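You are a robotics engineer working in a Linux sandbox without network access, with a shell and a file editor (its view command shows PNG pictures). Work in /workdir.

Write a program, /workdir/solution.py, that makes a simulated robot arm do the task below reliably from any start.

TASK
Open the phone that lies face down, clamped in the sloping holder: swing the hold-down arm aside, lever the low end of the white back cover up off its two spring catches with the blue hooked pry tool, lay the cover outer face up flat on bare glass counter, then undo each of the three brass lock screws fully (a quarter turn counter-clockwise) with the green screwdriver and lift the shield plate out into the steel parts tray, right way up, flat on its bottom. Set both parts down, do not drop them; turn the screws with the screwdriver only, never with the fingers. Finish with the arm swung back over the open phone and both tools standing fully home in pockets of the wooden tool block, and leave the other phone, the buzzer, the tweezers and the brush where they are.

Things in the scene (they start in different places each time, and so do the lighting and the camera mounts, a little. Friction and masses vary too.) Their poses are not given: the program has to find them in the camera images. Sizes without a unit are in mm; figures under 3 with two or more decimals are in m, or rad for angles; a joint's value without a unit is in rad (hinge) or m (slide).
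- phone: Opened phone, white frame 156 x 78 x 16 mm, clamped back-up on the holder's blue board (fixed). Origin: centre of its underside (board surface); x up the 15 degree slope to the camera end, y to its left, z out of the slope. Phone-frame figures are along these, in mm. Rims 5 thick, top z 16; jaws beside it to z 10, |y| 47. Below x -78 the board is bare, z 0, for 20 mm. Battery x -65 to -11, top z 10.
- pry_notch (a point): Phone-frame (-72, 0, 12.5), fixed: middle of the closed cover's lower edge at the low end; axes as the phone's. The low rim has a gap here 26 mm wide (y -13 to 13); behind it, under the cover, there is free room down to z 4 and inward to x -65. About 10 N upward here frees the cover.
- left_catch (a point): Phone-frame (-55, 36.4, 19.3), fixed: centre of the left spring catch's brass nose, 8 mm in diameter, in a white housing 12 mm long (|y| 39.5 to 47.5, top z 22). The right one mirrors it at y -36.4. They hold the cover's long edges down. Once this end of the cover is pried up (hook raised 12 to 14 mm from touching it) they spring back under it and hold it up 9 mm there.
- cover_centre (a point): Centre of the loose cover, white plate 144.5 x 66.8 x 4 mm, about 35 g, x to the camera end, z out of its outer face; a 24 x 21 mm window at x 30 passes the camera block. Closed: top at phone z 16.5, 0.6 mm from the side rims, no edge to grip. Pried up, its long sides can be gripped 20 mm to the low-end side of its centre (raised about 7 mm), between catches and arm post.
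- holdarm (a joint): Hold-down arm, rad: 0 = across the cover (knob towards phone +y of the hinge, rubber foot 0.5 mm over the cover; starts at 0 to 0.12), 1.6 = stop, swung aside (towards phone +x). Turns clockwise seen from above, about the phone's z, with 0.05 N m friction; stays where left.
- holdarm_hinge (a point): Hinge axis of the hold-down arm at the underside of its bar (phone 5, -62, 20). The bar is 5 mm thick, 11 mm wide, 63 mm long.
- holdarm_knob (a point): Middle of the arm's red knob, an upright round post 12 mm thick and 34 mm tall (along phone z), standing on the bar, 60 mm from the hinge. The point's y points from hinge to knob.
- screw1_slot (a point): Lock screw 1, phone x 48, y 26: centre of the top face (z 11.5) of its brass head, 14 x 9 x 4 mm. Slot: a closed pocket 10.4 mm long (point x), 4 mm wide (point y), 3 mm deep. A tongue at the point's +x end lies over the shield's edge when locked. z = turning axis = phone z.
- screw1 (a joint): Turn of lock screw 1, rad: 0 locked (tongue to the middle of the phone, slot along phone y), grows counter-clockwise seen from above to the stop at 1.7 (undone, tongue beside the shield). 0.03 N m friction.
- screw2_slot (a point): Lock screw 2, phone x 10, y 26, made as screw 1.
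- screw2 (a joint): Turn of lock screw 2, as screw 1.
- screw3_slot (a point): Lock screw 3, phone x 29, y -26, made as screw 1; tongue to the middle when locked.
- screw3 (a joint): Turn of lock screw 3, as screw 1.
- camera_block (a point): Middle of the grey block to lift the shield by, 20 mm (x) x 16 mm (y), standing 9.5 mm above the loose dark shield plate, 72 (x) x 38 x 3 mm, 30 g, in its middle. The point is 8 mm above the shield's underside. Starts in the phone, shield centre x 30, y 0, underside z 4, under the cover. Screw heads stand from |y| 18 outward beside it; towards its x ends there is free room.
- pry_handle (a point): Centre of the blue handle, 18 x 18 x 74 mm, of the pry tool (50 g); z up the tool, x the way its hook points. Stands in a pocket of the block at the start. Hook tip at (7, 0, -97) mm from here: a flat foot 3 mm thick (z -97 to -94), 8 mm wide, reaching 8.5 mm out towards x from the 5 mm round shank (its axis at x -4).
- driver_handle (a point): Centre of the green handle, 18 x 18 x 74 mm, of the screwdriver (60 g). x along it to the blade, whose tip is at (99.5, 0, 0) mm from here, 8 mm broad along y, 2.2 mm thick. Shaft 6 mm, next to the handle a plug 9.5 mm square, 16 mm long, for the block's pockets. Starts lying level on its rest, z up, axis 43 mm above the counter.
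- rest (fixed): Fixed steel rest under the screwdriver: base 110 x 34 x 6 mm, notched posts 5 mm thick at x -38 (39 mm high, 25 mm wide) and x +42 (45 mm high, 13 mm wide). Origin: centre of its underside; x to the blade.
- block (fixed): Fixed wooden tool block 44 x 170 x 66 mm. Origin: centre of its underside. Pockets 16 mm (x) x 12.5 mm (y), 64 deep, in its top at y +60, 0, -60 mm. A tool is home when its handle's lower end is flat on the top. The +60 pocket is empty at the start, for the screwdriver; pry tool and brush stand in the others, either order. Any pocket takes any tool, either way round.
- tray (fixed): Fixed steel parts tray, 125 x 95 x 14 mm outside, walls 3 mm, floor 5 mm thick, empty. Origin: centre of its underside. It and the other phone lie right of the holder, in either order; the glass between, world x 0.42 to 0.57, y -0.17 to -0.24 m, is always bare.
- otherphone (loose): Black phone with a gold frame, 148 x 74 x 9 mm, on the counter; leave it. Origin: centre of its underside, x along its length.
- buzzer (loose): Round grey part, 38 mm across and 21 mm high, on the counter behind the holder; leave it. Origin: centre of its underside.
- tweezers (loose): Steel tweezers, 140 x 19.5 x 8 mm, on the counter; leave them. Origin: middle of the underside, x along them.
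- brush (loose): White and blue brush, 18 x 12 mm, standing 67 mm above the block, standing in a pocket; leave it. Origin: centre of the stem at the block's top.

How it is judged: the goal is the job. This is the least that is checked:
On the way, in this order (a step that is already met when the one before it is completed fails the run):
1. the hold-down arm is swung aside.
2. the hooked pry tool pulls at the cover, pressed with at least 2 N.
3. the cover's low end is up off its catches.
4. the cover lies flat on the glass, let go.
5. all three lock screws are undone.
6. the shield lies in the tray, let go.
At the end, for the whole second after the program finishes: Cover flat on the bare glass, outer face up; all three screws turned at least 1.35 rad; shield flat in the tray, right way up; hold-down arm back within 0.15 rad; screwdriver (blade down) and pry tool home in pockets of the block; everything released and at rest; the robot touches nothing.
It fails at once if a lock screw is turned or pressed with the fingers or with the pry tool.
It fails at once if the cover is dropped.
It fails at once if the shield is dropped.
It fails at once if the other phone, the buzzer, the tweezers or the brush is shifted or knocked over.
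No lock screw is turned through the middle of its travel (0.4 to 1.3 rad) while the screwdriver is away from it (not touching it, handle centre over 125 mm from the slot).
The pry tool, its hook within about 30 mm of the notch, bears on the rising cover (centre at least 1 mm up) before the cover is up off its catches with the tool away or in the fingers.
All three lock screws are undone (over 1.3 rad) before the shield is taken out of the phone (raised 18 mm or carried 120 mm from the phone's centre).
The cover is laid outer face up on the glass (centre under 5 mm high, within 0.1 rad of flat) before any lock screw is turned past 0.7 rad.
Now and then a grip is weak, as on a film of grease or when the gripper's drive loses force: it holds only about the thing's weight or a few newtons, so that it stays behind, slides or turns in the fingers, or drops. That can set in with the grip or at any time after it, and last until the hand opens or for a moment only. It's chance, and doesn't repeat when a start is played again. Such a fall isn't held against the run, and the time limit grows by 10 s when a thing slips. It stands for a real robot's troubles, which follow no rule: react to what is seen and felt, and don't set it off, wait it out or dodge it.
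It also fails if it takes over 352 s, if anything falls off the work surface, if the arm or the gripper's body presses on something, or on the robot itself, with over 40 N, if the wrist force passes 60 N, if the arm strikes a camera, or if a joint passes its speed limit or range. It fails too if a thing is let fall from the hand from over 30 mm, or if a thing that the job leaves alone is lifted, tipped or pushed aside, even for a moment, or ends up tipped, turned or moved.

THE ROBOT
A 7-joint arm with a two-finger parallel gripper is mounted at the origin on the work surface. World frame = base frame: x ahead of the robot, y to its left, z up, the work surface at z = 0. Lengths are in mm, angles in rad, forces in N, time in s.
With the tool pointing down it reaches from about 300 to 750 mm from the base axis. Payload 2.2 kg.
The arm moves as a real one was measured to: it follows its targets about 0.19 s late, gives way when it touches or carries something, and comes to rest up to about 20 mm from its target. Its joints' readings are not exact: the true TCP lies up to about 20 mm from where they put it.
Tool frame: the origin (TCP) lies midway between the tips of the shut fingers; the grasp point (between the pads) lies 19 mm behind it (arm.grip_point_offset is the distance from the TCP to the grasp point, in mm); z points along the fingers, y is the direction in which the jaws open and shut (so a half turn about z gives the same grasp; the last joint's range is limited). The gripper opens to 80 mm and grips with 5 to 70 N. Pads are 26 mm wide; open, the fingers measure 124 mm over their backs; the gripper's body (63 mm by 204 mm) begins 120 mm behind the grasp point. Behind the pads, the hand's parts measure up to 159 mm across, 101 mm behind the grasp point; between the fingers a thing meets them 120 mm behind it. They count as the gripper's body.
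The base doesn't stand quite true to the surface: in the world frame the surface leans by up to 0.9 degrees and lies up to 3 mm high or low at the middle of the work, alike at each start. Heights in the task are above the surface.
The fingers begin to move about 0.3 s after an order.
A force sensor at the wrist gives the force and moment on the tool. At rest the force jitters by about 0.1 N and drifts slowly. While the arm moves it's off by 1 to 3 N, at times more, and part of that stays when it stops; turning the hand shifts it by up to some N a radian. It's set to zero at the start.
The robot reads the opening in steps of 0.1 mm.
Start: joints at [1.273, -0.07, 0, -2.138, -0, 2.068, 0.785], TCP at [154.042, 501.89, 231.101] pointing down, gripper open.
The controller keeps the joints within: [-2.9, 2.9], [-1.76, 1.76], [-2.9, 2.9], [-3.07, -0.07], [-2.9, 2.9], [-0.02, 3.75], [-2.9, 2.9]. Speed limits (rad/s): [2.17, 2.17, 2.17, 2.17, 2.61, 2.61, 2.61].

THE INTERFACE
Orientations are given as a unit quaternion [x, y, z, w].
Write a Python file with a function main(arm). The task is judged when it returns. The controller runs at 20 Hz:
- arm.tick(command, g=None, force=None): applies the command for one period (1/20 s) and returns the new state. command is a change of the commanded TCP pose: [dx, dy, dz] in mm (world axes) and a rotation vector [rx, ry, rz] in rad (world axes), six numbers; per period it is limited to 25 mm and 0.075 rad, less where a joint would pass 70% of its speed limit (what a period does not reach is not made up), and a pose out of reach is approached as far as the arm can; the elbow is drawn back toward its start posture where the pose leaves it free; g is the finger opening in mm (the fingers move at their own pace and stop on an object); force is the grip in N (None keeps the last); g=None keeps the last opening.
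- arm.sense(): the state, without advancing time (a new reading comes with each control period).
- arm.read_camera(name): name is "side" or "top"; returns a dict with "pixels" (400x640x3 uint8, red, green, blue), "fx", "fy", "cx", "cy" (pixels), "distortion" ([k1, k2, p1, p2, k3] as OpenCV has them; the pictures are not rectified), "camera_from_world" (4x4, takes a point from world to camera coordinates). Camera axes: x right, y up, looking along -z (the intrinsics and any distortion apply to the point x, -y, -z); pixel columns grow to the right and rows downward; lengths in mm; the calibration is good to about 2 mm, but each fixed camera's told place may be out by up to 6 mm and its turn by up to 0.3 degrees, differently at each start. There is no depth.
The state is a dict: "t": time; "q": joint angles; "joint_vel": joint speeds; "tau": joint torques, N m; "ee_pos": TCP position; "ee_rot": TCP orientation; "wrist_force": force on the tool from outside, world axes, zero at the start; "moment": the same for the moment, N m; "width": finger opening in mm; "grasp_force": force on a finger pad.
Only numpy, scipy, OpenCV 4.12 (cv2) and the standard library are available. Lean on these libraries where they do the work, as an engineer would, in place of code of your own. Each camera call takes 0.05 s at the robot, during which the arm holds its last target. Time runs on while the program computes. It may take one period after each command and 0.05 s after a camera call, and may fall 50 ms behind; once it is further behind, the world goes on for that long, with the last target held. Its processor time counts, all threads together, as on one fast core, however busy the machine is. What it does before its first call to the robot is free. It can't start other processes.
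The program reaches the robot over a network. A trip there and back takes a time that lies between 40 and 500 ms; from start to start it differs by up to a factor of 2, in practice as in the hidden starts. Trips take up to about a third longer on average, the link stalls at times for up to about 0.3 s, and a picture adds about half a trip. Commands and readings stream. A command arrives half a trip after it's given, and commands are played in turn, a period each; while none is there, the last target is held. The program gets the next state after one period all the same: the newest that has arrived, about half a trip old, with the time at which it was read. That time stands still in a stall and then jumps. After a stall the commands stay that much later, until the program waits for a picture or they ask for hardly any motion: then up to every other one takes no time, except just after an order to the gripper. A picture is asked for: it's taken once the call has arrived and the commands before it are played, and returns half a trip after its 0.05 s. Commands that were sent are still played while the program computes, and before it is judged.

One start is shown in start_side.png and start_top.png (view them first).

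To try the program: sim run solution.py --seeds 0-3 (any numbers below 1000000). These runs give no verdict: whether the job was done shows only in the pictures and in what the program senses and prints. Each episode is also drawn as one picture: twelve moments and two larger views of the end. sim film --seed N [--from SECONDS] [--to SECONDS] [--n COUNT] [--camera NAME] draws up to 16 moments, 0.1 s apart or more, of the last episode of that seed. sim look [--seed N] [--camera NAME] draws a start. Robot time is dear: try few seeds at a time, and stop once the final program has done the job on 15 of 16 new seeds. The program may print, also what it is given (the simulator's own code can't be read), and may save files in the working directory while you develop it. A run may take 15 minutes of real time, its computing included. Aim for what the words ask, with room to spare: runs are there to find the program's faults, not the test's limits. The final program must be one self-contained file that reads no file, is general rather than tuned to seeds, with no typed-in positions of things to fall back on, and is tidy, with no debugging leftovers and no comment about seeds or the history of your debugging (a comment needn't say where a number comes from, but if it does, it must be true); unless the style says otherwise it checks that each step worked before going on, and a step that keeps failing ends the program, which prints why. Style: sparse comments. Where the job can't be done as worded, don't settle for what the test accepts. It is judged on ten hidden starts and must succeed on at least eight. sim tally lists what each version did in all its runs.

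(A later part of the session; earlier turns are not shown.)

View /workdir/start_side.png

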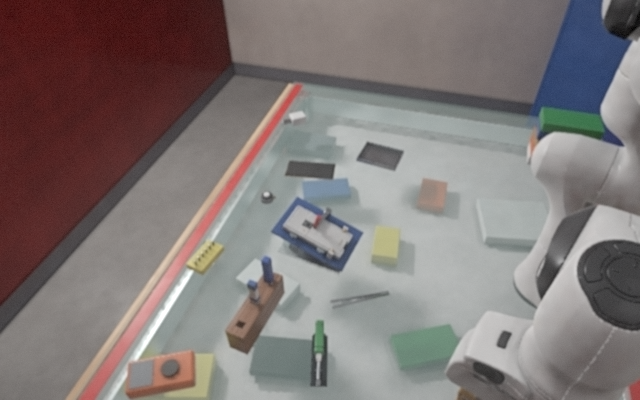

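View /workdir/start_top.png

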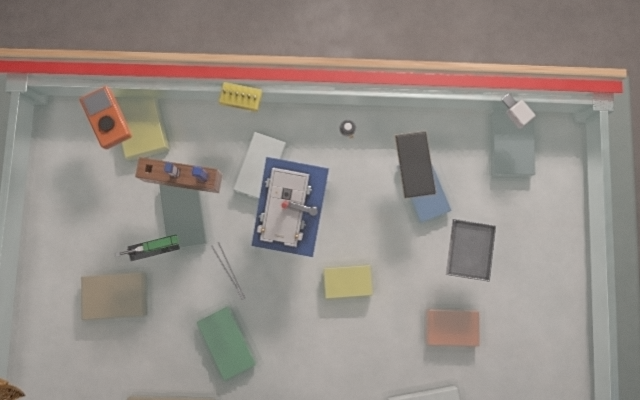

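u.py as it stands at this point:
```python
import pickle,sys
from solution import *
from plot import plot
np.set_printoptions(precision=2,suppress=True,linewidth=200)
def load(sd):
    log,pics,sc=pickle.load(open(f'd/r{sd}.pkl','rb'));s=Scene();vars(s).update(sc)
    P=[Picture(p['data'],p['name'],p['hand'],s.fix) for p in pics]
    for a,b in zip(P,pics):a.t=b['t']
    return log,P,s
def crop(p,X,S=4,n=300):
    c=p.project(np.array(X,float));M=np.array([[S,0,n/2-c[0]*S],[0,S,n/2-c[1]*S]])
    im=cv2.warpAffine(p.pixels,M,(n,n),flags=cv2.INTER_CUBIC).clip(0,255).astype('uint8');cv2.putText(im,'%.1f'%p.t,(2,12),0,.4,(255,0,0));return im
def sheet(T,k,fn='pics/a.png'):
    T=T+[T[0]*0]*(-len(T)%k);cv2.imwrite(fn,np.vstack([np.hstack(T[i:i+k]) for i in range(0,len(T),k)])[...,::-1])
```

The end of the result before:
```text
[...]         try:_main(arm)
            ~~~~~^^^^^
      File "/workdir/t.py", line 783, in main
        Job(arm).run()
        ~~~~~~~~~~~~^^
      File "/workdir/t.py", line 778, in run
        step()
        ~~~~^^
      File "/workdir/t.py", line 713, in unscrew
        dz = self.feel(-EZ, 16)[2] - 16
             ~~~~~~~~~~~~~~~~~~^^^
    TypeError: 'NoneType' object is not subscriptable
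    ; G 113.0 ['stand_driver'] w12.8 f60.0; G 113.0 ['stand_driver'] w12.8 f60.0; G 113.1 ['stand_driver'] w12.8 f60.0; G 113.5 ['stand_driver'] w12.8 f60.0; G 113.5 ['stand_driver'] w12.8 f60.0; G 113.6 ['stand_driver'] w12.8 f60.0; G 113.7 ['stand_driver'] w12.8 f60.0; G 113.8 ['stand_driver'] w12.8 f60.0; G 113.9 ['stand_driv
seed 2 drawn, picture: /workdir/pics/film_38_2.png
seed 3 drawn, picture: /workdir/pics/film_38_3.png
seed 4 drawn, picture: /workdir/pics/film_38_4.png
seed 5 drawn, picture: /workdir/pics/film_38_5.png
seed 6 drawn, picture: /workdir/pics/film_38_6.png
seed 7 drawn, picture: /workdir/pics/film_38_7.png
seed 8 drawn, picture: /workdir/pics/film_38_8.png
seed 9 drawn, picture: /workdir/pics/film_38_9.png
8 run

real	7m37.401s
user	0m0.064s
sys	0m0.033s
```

```bash
cd /workdir; cat > g.py <<'E'
from u import *
for sd in sys.argv[1:]:
    log,P,s=load(sd);last=None;print('seed',sd)
    for i,l in enumerate(log):
        if l['load']>0:
            if last is None:print('\n  ',[x for x in l['tag'].split('<') if x not in('step','move','carry','run')][:3],end=' ')
            if last is None or abs(l['width']-last[0])>.25 or abs(l['grasp_force']-last[1])>3:
                print('%.1f:w%.1f,f%.1f'%(l['t'],l['width'],l['grasp_force']),end=' ');last=(l['width'],l['grasp_force'])
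        else:last=None
    print()
E
python3 g.py 2 3 4 5 6 7 8 9 | cut -c1-420
python3 - <<'E'
from u import *
T=[]
for sd in(5,6,3):
    log,P,s=load(sd);T+=[cv2.resize(p.pixels[80:340,100:540].clip(0,255).astype('uint8'),None,fx=1.7,fy=1.7,interpolation=cv2.INTER_CUBIC) for p in (P[8],P[-2])]
sheet(T,2)
E
```

View /workdir/pics/a.png

```text
seed 2

   ['draw', 'pry', 'main'] 22.8:w15.7,f60.0 
   ['move_cover', 'main', 'main'] 59.5:w61.9,f17.6 65.8:w62.2,f17.4 
   ['stand_driver', 'main', 'main'] 75.6:w16.6,f22.3 75.7:w16.8,f19.3 76.0:w16.5,f19.2 86.7:w14.7,f60.0 
   ['draw', 'unscrew', 'main'] 95.2:w15.0,f60.0 
   ['move_shield', 'main', 'main'] 164.1:w14.6,f30.0 
seed 3

   ['draw', 'pry', 'main'] 23.2:w15.7,f60.0 23.4:w15.1,f60.3 23.4:w16.6,f21.0 35.7:w15.0,f60.0 
   ['move_cover', 'main', 'main'] 58.7:w61.4,f20.0 
   ['stand_driver', 'main', 'main'] 73.7:w17.3,f10.4 84.2:w14.7,f60.0 
   ['draw', 'unscrew', 'main'] 93.4:w15.0,f60.0 
   ['move_shield', 'main', 'main'] 168.2:w14.6,f30.0 
seed 4

   ['draw', 'pry', 'main'] 22.1:w15.7,f60.0 
   ['move_cover', 'main', 'main'] 57.7:w64.1,f20.0 
   ['stand_driver', 'main', 'main'] 72.1:w15.9,f60.6 72.6:w15.7,f64.5 72.6:w15.7,f60.0 
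   ['draw', 'unscrew', 'main'] 90.4:w15.7,f60.0 
   ['move_shield', 'main', 'main'] 159.0:w17.2,f30.0 
seed 5

   ['draw', 'pry', 'main'] 22.1:w15.7,f60.0 
   ['move_cover', 'main', 'main'] 59.4:w65.6,f2.7 59.9:w65.1,f2.7 60.0:w62.2,f0.6 60.0:w50.6,f0.0 60.1:w40.6,f0.0 60.1:w30.6,f0.0 60.2:w22.2,f0.0 60.2:w12.2,f0.0 60.3:w4.4,f0.0 60.3:w1.5,f0.0 60.4:w0.6,f0.0 
   ['stand_driver', 'main', 'main'] 75.3:w14.8,f60.0 75.8:w14.6,f60.3 
   ['draw', 'unscrew', 'main'] 135.1:w15.0,f60.0 
   ['move_shield', 'main', 'main'] 269.5:w0.4,f5.2 270.0:w0.4,f1.7 
seed 6

   ['draw', 'pry', 'main'] 22.4:w15.7,f60.0 
   ['move_cover', 'main', 'main'] 59.1:w64.1,f20.0 
   ['stand_driver', 'main', 'main'] 74.0:w15.9,f60.6 74.6:w15.7,f64.3 74.6:w15.7,f60.5 
   ['draw', 'unscrew', 'main'] 93.6:w15.7,f60.0 
   ['move_shield', 'main', 'main'] 161.8:w19.8,f0.6 162.4:w19.6,f0.6 162.5:w19.1,f0.6 162.5:w15.7,f0.0 162.6:w6.3,f0.0 162.7:w1.9,f0.0 162.7:w0.6,f0.0 
seed 7

   ['draw', 'pry', 'main'] 24.2:w15.7,f60.0 
   ['move_cover', 'main', 'main'] 62.6:w64.1,f20.0 
   ['stand_driver', 'main', 'main'] 77.5:w15.9,f60.1 77.9:w15.7,f64.1 78.0:w15.7,f60.2 
   ['draw', 'unscrew', 'main'] 97.5:w15.7,f60.0 99.0:w17.3,f10.4 99.1:w17.6,f5.4 99.1:w15.1,f60.1 
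   ['move_shield', 'main', 'main'] 168.0:w14.6,f30.0 
seed 8

   ['draw', 'pry', 'main'] 22.5:w15.7,f60.0 
   ['move_cover', 'main', 'main'] 59.1:w64.1,f20.0 
   ['stand_driver', 'main', 'main'] 73.9:w15.9,f60.0 
   ['draw', 'unscrew', 'main'] 93.2:w15.7,f60.0 
   ['move_shield', 'main', 'main'] 162.1:w17.2,f30.0 
seed 9

   ['draw', 'pry', 'main'] 22.2:w15.7,f60.0 
   ['move_cover', 'main', 'main'] 57.9:w64.1,f20.0 
   ['stand_driver', 'main', 'main'] 73.7:w15.6,f61.2 74.3:w14.7,f33.7 74.3:w17.2,f5.9 74.4:w13.1,f60.1 74.4:w12.8,f60.0 
   ['draw', 'unscrew', 'main'] 130.3:w0.4,f0.0
```

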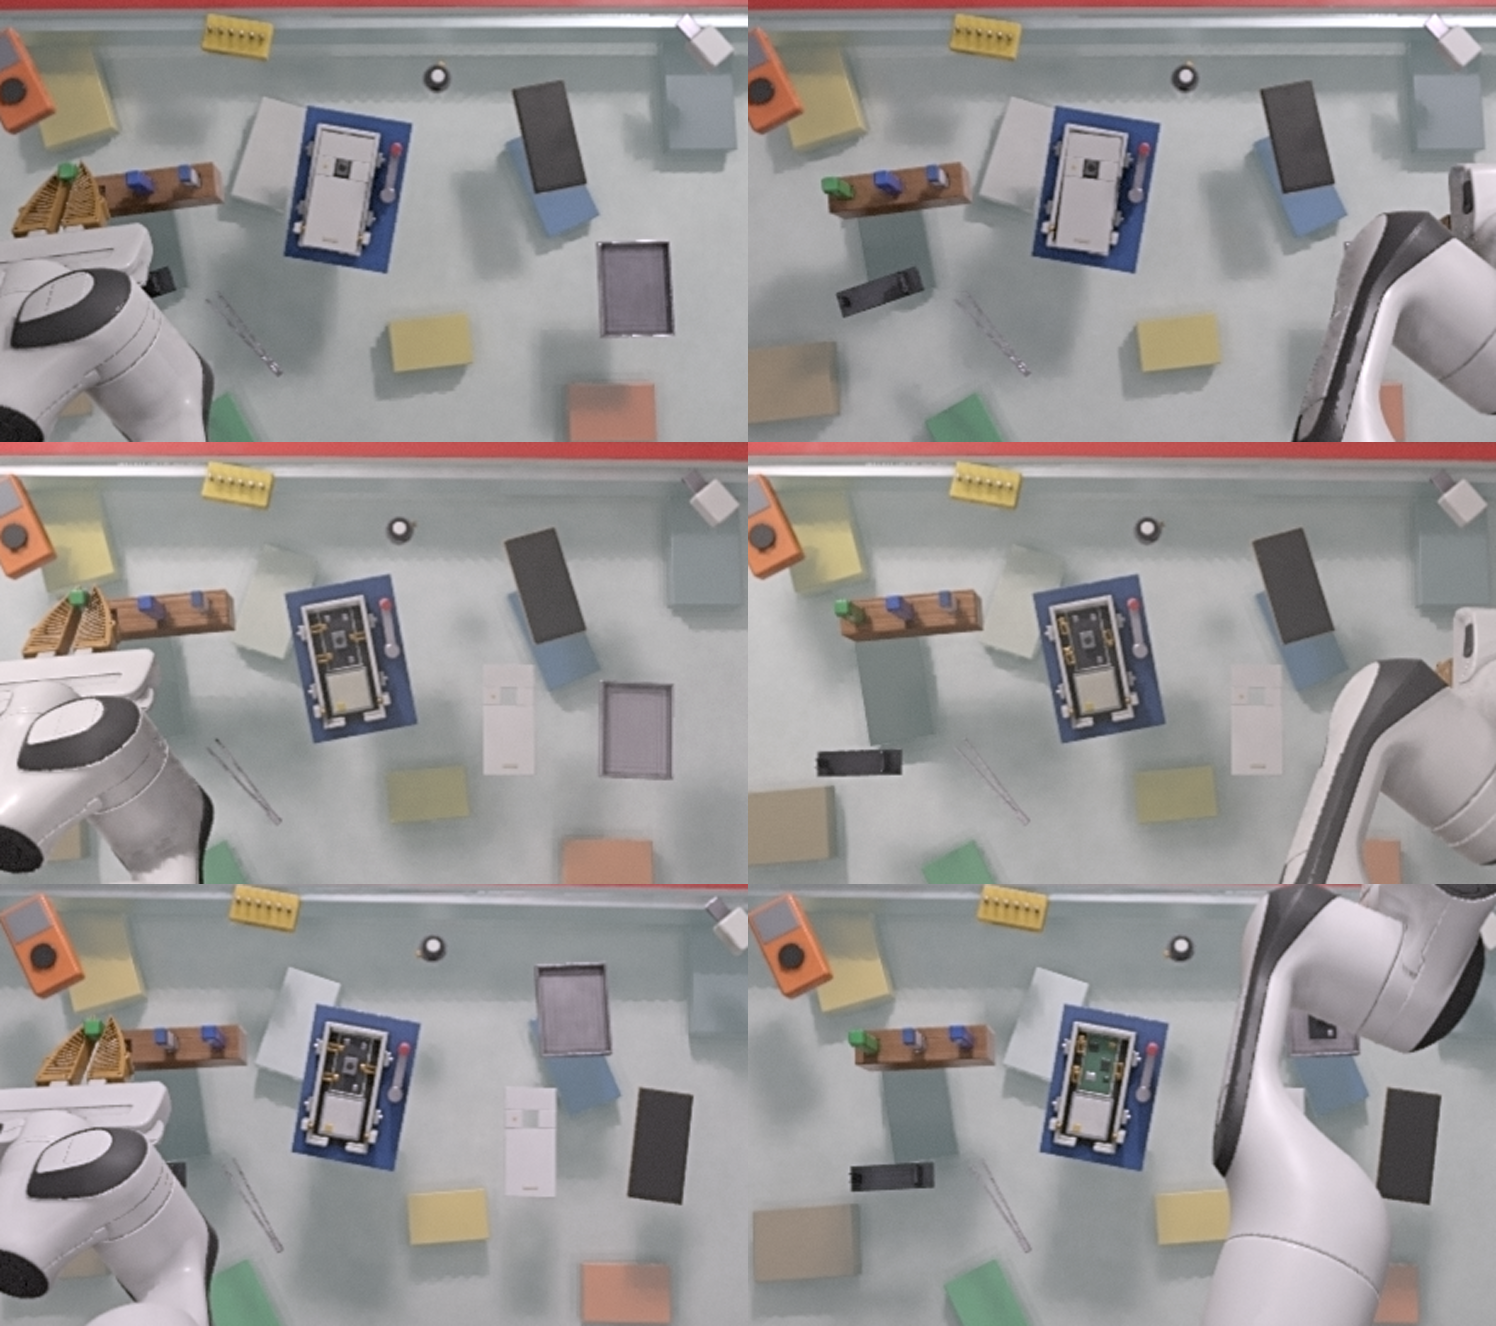

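```bash
cd /workdir; python3 - <<'E'
from u import *
T=[]
for sd in(1,2,3,4,6,7,8):
    log,P,s=load(sd)
    tops=[p for p in P if p.name=='top'];
    for p in ([tops[-2]] if sd!=1 else [tops[-3]])+([tops[4]] if sd in(6,) else []):
        im=p.plan(s.phone@at(z=11.5),np.arange(75,-15,-.2),np.arange(40,-40,-.2)).clip(0,255).astype('uint8')
        for x,y in SCREWS:cv2.circle(im,(int((40-y)*5),int((75-x)*5)),2,(255,0,0),-1)
        cv2.putText(im,str(sd),(2,12),0,.5,(255,0,0));T.append(im)
sheet(T,4)
E
```

View /workdir/pics/a.png

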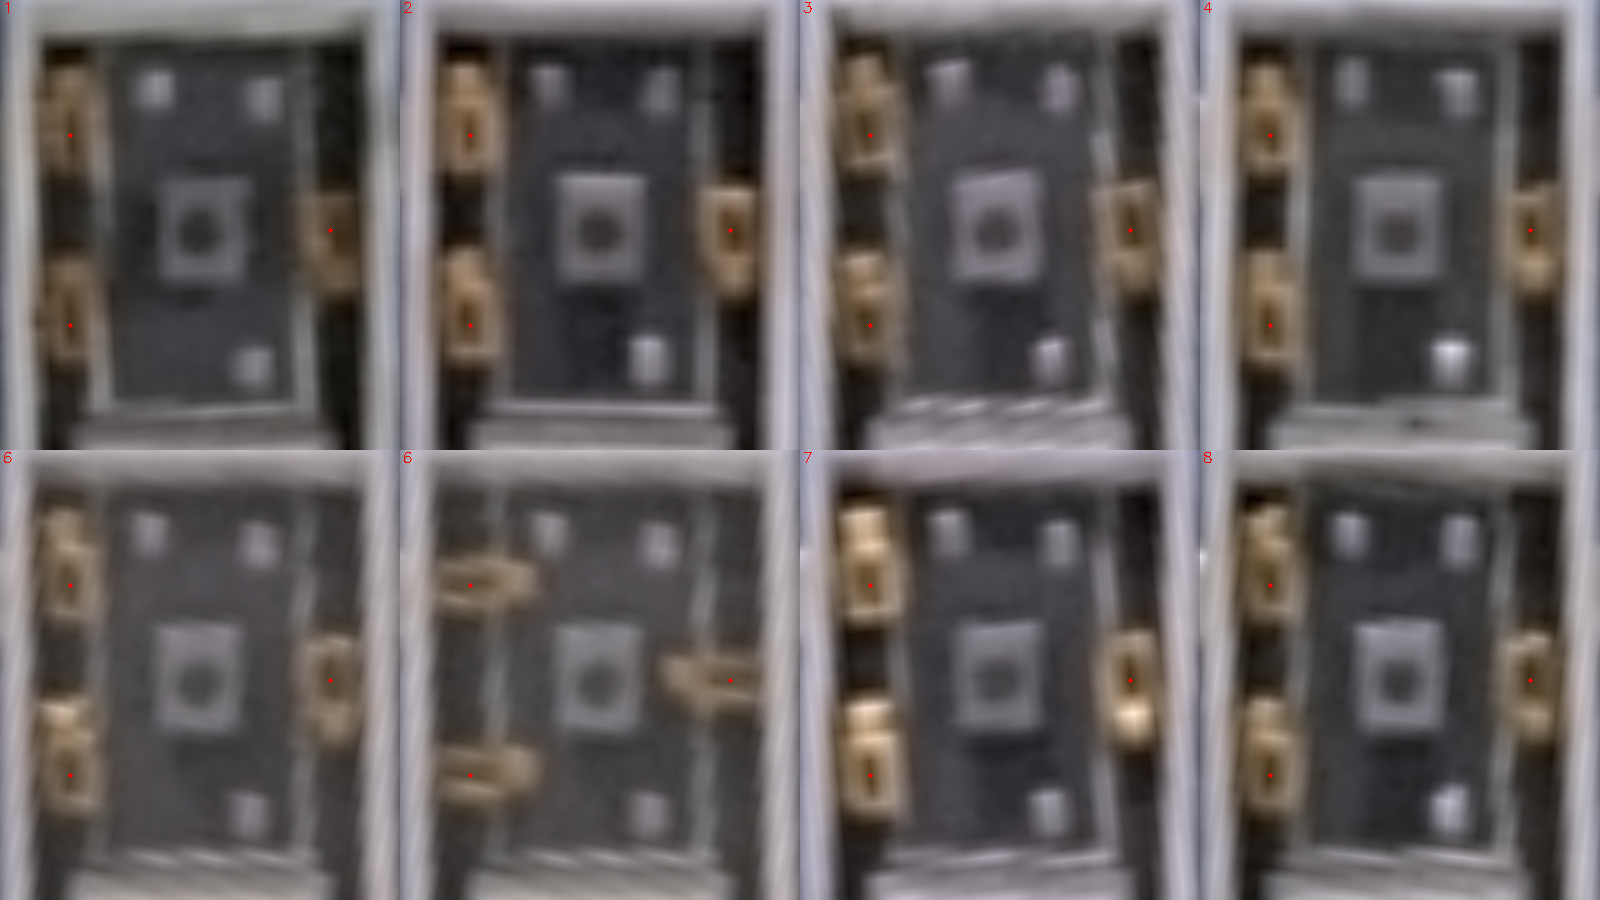

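```bash
cd /workdir; cat > k1.py <<'E'
from u import *
class Fake:
    def __init__(s):s.q=START_Q.copy();s.t=0;s.Q=[];s.r=None
    def sense(s):return dict(t=s.t,q=s.q,joint_vel=np.zeros(7),wrist_force=np.zeros(3),moment=np.zeros(3),width=20,grasp_force=60)
    def tick(s,d,g,f):
        s.t+=.05;s.q=s.r.history[-5];s.Q.append(s.r.command);return s.sense()
def lowest(q):
    T=np.eye(4);o=[]
    for i,(a,d,al) in enumerate(LINKS):
        T=T@turn(EX,al)@at(a)@at(z=d,yaw=q[i]);o.append(T[:3,3])
    return np.array(o)[[3,4,6]].ravel()
for th in(20,):
 for dp,bp in[((480,305,1.97),(580,245,-.15)),((430,265,1.3),(620,280,.2)),((480,305,1.97),(620,280,-.15)),((430,265,1.3),(580,245,.2))]:
    f=Fake();r=Robot(f);f.r=r
    D=on_counter(dp,43);grip=turn(EY,-np.radians(th))@DOWN@at(z=11);H=D@grip
    r.move(shifted(H,EZ*150));r.move(H);r.wait(2);q0=r.command
    ih=inv(grip)@at(99.5)@turn(EY,-PI/2)@at(yaw=PI);home=on_counter(bp)@at(0,60,3.5);end=home@at(z=110)@inv(ih);f.Q=[];t0=f.t
    r.move(shifted(r.target,EZ*150),from_coordinates(np.r_[(H[:2,3]+end[:2,3])/2,240,0,-.25,2.4]),end,home@at(z=67)@inv(ih));t1=f.t;r.wait(1);r.move(home@inv(ih));r.wait(2);q1=r.command
    r.move(r.target@at(z=-45));V=home@at(z=107,yaw=PI/2)@DOWN@GRASP
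    r.move(shifted(r.target,EZ*90),shifted(V,EZ*100),V)
    Q=np.array(f.Q);print(round(t1-t0,1),q0,q1,lowest(q1).round(),'\n  ',Q.min(0),Q.max(0),np.abs(np.diff(Q,axis=0)).max(0)*20)
E
python3 k1.py
```

```text
4.9 [ 0.44  0.31  0.   -2.19  0.53  2.48 -1.17] [ 0.87  0.41 -0.13 -2.25 -2.04  2.23  0.38] [138. 147. 590. 334. 307. 290. 312. 346. 214.] 
   [ 0.41 -0.06 -0.16 -2.43 -2.09  2.   -1.17] [ 0.95  0.45  0.12 -1.62  0.53  2.67  0.38] [0.32 0.82 0.1  0.95 1.29 1.2  0.91]
5.2 [ 0.65  0.09 -0.11 -2.57  0.87  2.85 -0.8 ] [ 0.61  0.38  0.01 -2.27 -2.6   2.35  0.52] [158. 112. 596. 364. 262. 298. 332. 279. 218.] 
   [ 0.47 -0.25 -0.11 -2.62 -2.62  1.94 -0.99] [ 0.66  0.55  0.08 -1.44  0.86  2.98  0.53] [0.24 0.69 0.29 1.18 1.91 1.21 1.24]
4.9 [ 0.44  0.31  0.   -2.19  0.53  2.48 -1.17] [ 0.92  0.52 -0.21 -2.07 -1.98  2.3   0.31] [150. 171. 568. 371. 336. 289. 351. 381. 216.] 
   [ 0.41  0.04 -0.21 -2.26 -2.02  1.9  -1.17] [ 1.    0.61  0.04 -1.33  0.53  2.64  0.31] [0.28 0.77 0.18 1.07 1.28 1.2  0.86]
5.2 [ 0.65  0.09 -0.11 -2.57  0.87  2.85 -0.8 ] [ 0.59  0.28  0.03 -2.44 -2.63  2.28  0.58] [136.  95. 615. 324. 232. 298. 292. 245. 217.] 
   [ 0.29 -0.25 -0.11 -2.63 -2.66  2.03 -0.99] [ 0.64  0.4   0.19 -1.7   0.86  3.    0.58] [0.4  0.88 0.23 1.08 1.96 1.22 1.39]
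```

```bash
cd /workdir; cat > c7.py <<'E'
from u import *
import time
def screw_angle(s,top,x,y):
    g=np.arange(-16,16.1,.8);im=top.plan(s.phone@at(x,y,10,-np.sign(y)*PI/2),g,g);brass=(im@ORANGE).clip(0)
    u,v=np.meshgrid(g,g,indexing='ij');A=np.arange(-.3,2.1,.03)
    sc=[(brass*rectangle(21,9,3.5)(np.cos(a)*u+np.sin(a)*v,np.cos(a)*v-np.sin(a)*u)).sum() for a in A]
    return A[np.argmax(sc)]
def edge(s,top):
    xs=np.arange(-86,-62,.25);p=(top.plan(s.phone@at(z=16),xs,np.arange(-8,8.1,1))@LIGHT).mean(1);return xs[np.gradient(p).argmax()]
def htop(s,side,y,tint):
    zs=np.arange(100,185,.5);c=side.colours(apply(s.block,[[(x,y,z) for x in(-3,0,3)] for z in zs])).mean(1);p=c@tint/c.sum(1);return zs[np.gradient(gaussian_filter1d(p,3)).argmin()],p[:50].mean()
PINK=np.array([.6,-.9,.6])
cov=lambda x,y:rectangle(144.5,66.8)(x,y)-rectangle(24,21,30)(x,y)
for sd in range(0,10):
    log,P,s=load(sd);tops=[p for p in P if p.name=='top'];sides=[p for p in P if p.name=='side']
    print(sd,'edge',edge(s,tops[0]),edge(s,tops[3]),'screws',np.array([[screw_angle(s,p,*k) for k in SCREWS] for p in (tops[4],tops[-2])]).ravel(),'tools',[np.array(htop(s,p,y,t)) for p,y,t in((sides[0],s.pry_pocket,BLUE),(sides[-1],s.pry_pocket,BLUE),(sides[-1],60,GREEN),(sides[0],60,GREEN))])
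    o=[]
    for p in(tops[0],tops[3],tops[4]):
        for fr,xs,ys in((s.phone@at(z=20),np.arange(-130,130,2.),np.arange(-100,100,2.)),(COUNTER@at(z=4),np.arange(300,760,3.),np.arange(-450,200,3.))):
            k=best_match(np.float32(p.plan(fr,xs,ys)@PINK),xs,ys,cov,(165,88),YAWS);o.append('%.2f %s'%k)
    print('   cover',*o)
E
python3 c7.py
```

```text
0 edge -72.75 -76.5 screws [ 0.15  0.06 -0.12  0.15  0.06 -0.12] tools [array([147.  ,   0.16]), array([147.  ,   0.17]), array([100.  ,  -0.05]), array([169.5 ,  -0.05])]
   cover 0.53 [ 0.  0. -0.] 0.69 [642.  105.   -0.3] 0.72 [-2.  0. -0.] 0.68 [642.  105.   -0.3] 0.42 [-52.   -92.     0.05] 0.80 [ 489. -204.   -0.]
1 edge -73.5 -75.5 screws [-0.   -0.   -0.    1.68  1.71  1.74] tools [array([144. ,   0.2]), array([145. ,   0.2]), array([145.  ,   0.12]), array([181.5 ,  -0.02])]
   cover 0.69 [ 0.  0. -0.] 0.61 [ 714. -450.   -0.] 0.82 [-4.  0. -0.] 0.71 [597.     3.    -0.05] 0.39 [80.   90.    0.05] 0.74 [ 486. -201.   -0.]
2 edge -73.0 -76.0 screws [ 0.21 -0.   -0.    1.68  1.71  1.71] tools [array([146.  ,   0.14]), array([144.  ,   0.16]), array([146.5 ,   0.09]), array([180.  ,  -0.04])]
   cover 0.55 [ 2.  2. -0.] 0.64 [ 453. -450.   -0.] 0.74 [-2.  0. -0.] 0.66 [558.    42.     0.05] 0.54 [-96.    92.    -0.05] 0.70 [ 492. -204.   -0.]
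3 edge -73.0 -75.0 screws [ 0.21  0.12 -0.12  1.74  1.77  1.68] tools [array([144.5 ,   0.18]), array([145.  ,   0.17]), array([146.  ,   0.12]), array([179.5 ,  -0.03])]
   cover 0.57 [ 0.  0. -0.] 0.61 [645.   111.    -0.35] 0.76 [ 0.  0. -0.] 0.70 [555.    42.    -0.15] 0.40 [-102.    80.     0.2] 0.79 [ 492. -204.   -0.]
4 edge -71.0 -75.75 screws [ 0.12 -0.   -0.    1.68  1.71  1.71] tools [array([146.5 ,   0.09]), array([146.5,   0.1]), array([148.5 ,   0.06]), array([102.  ,  -0.04])]
   cover 0.54 [ 2.  2. -0.] 0.51 [ 609.  -348.     0.1] 0.74 [-2.  0. -0.] 0.65 [570.    54.     0.05] 0.50 [-106.    96.    -0.1] 0.63 [ 492. -201.   -0.]
5 edge -72.5 -75.5 screws [1.2  1.32 1.5  1.35 1.26 1.32] tools [array([146.  ,   0.18]), array([145.5 ,   0.21]), array([144.5,   0.1]), array([173.  ,  -0.03])]
   cover 0.55 [ 2.  2. -0.] 0.65 [648.   111.    -0.25] 0.76 [-2.  0. -0.] 0.67 [588.    24.    -0.15] 0.75 [-2.  0. -0.] 0.67 [588.   24.   -0.2]
6 edge -72.75 -76.0 screws [ 0.06 -0.   -0.    1.71  1.71  1.68] tools [array([145.5 ,   0.22]), array([146.5 ,   0.24]), array([145.5 ,   0.12]), array([164.  ,  -0.03])]
   cover 0.60 [ 0.  0. -0.] 0.49 [564.  21.  -0.] 0.77 [-2.  0. -0.] 0.69 [558.   12.    0.2] 0.47 [ 14. -90.  -0.] 0.71 [ 492. -204.   -0.]
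7 edge -73.0 -75.25 screws [ 0.18  0.12 -0.    1.68  1.68  1.68] tools [array([145.5 ,   0.22]), array([146.5 ,   0.22]), array([145.  ,   0.12]), array([168.  ,  -0.03])]
   cover 0.55 [ 0.  0. -0.] 0.55 [645.   129.    -0.05] 0.73 [-2.  0. -0.] 0.64 [594.    42.    -0.05] 0.48 [-130.    98.     0.2] 0.69 [ 492. -201.   -0.]
8 edge -72.5 -76.0 screws [ 0.12  0.18 -0.    1.68  1.74  1.74] tools [array([146.5 ,   0.08]), array([146.  ,   0.09]), array([148.5 ,   0.06]), array([176.  ,  -0.04])]
   cover 0.60 [ 0.  0. -0.] 0.57 [645.  111.   -0.2] 0.76 [-2.  0. -0.] 0.68 [597.     9.     0.15] 0.45 [ 40.   -90.     0.05] 0.72 [ 489. -204.   -0.]
9 edge -72.25 -76.0 screws [ 0.06 -0.   -0.    0.06 -0.   -0.  ] tools [array([145.5 ,   0.08]), array([145.  ,   0.06]), array([107.  ,  -0.04]), array([100.  ,  -0.04])]
   cover 0.61 [ 2.  0. -0.] 0.55 [645.  117.   -0.4] 0.81 [-2.  0. -0.] 0.72 [558.   30.    0.1] 0.42 [  8.   -90.     0.05] 0.82 [ 492. -201.   -0.]
```

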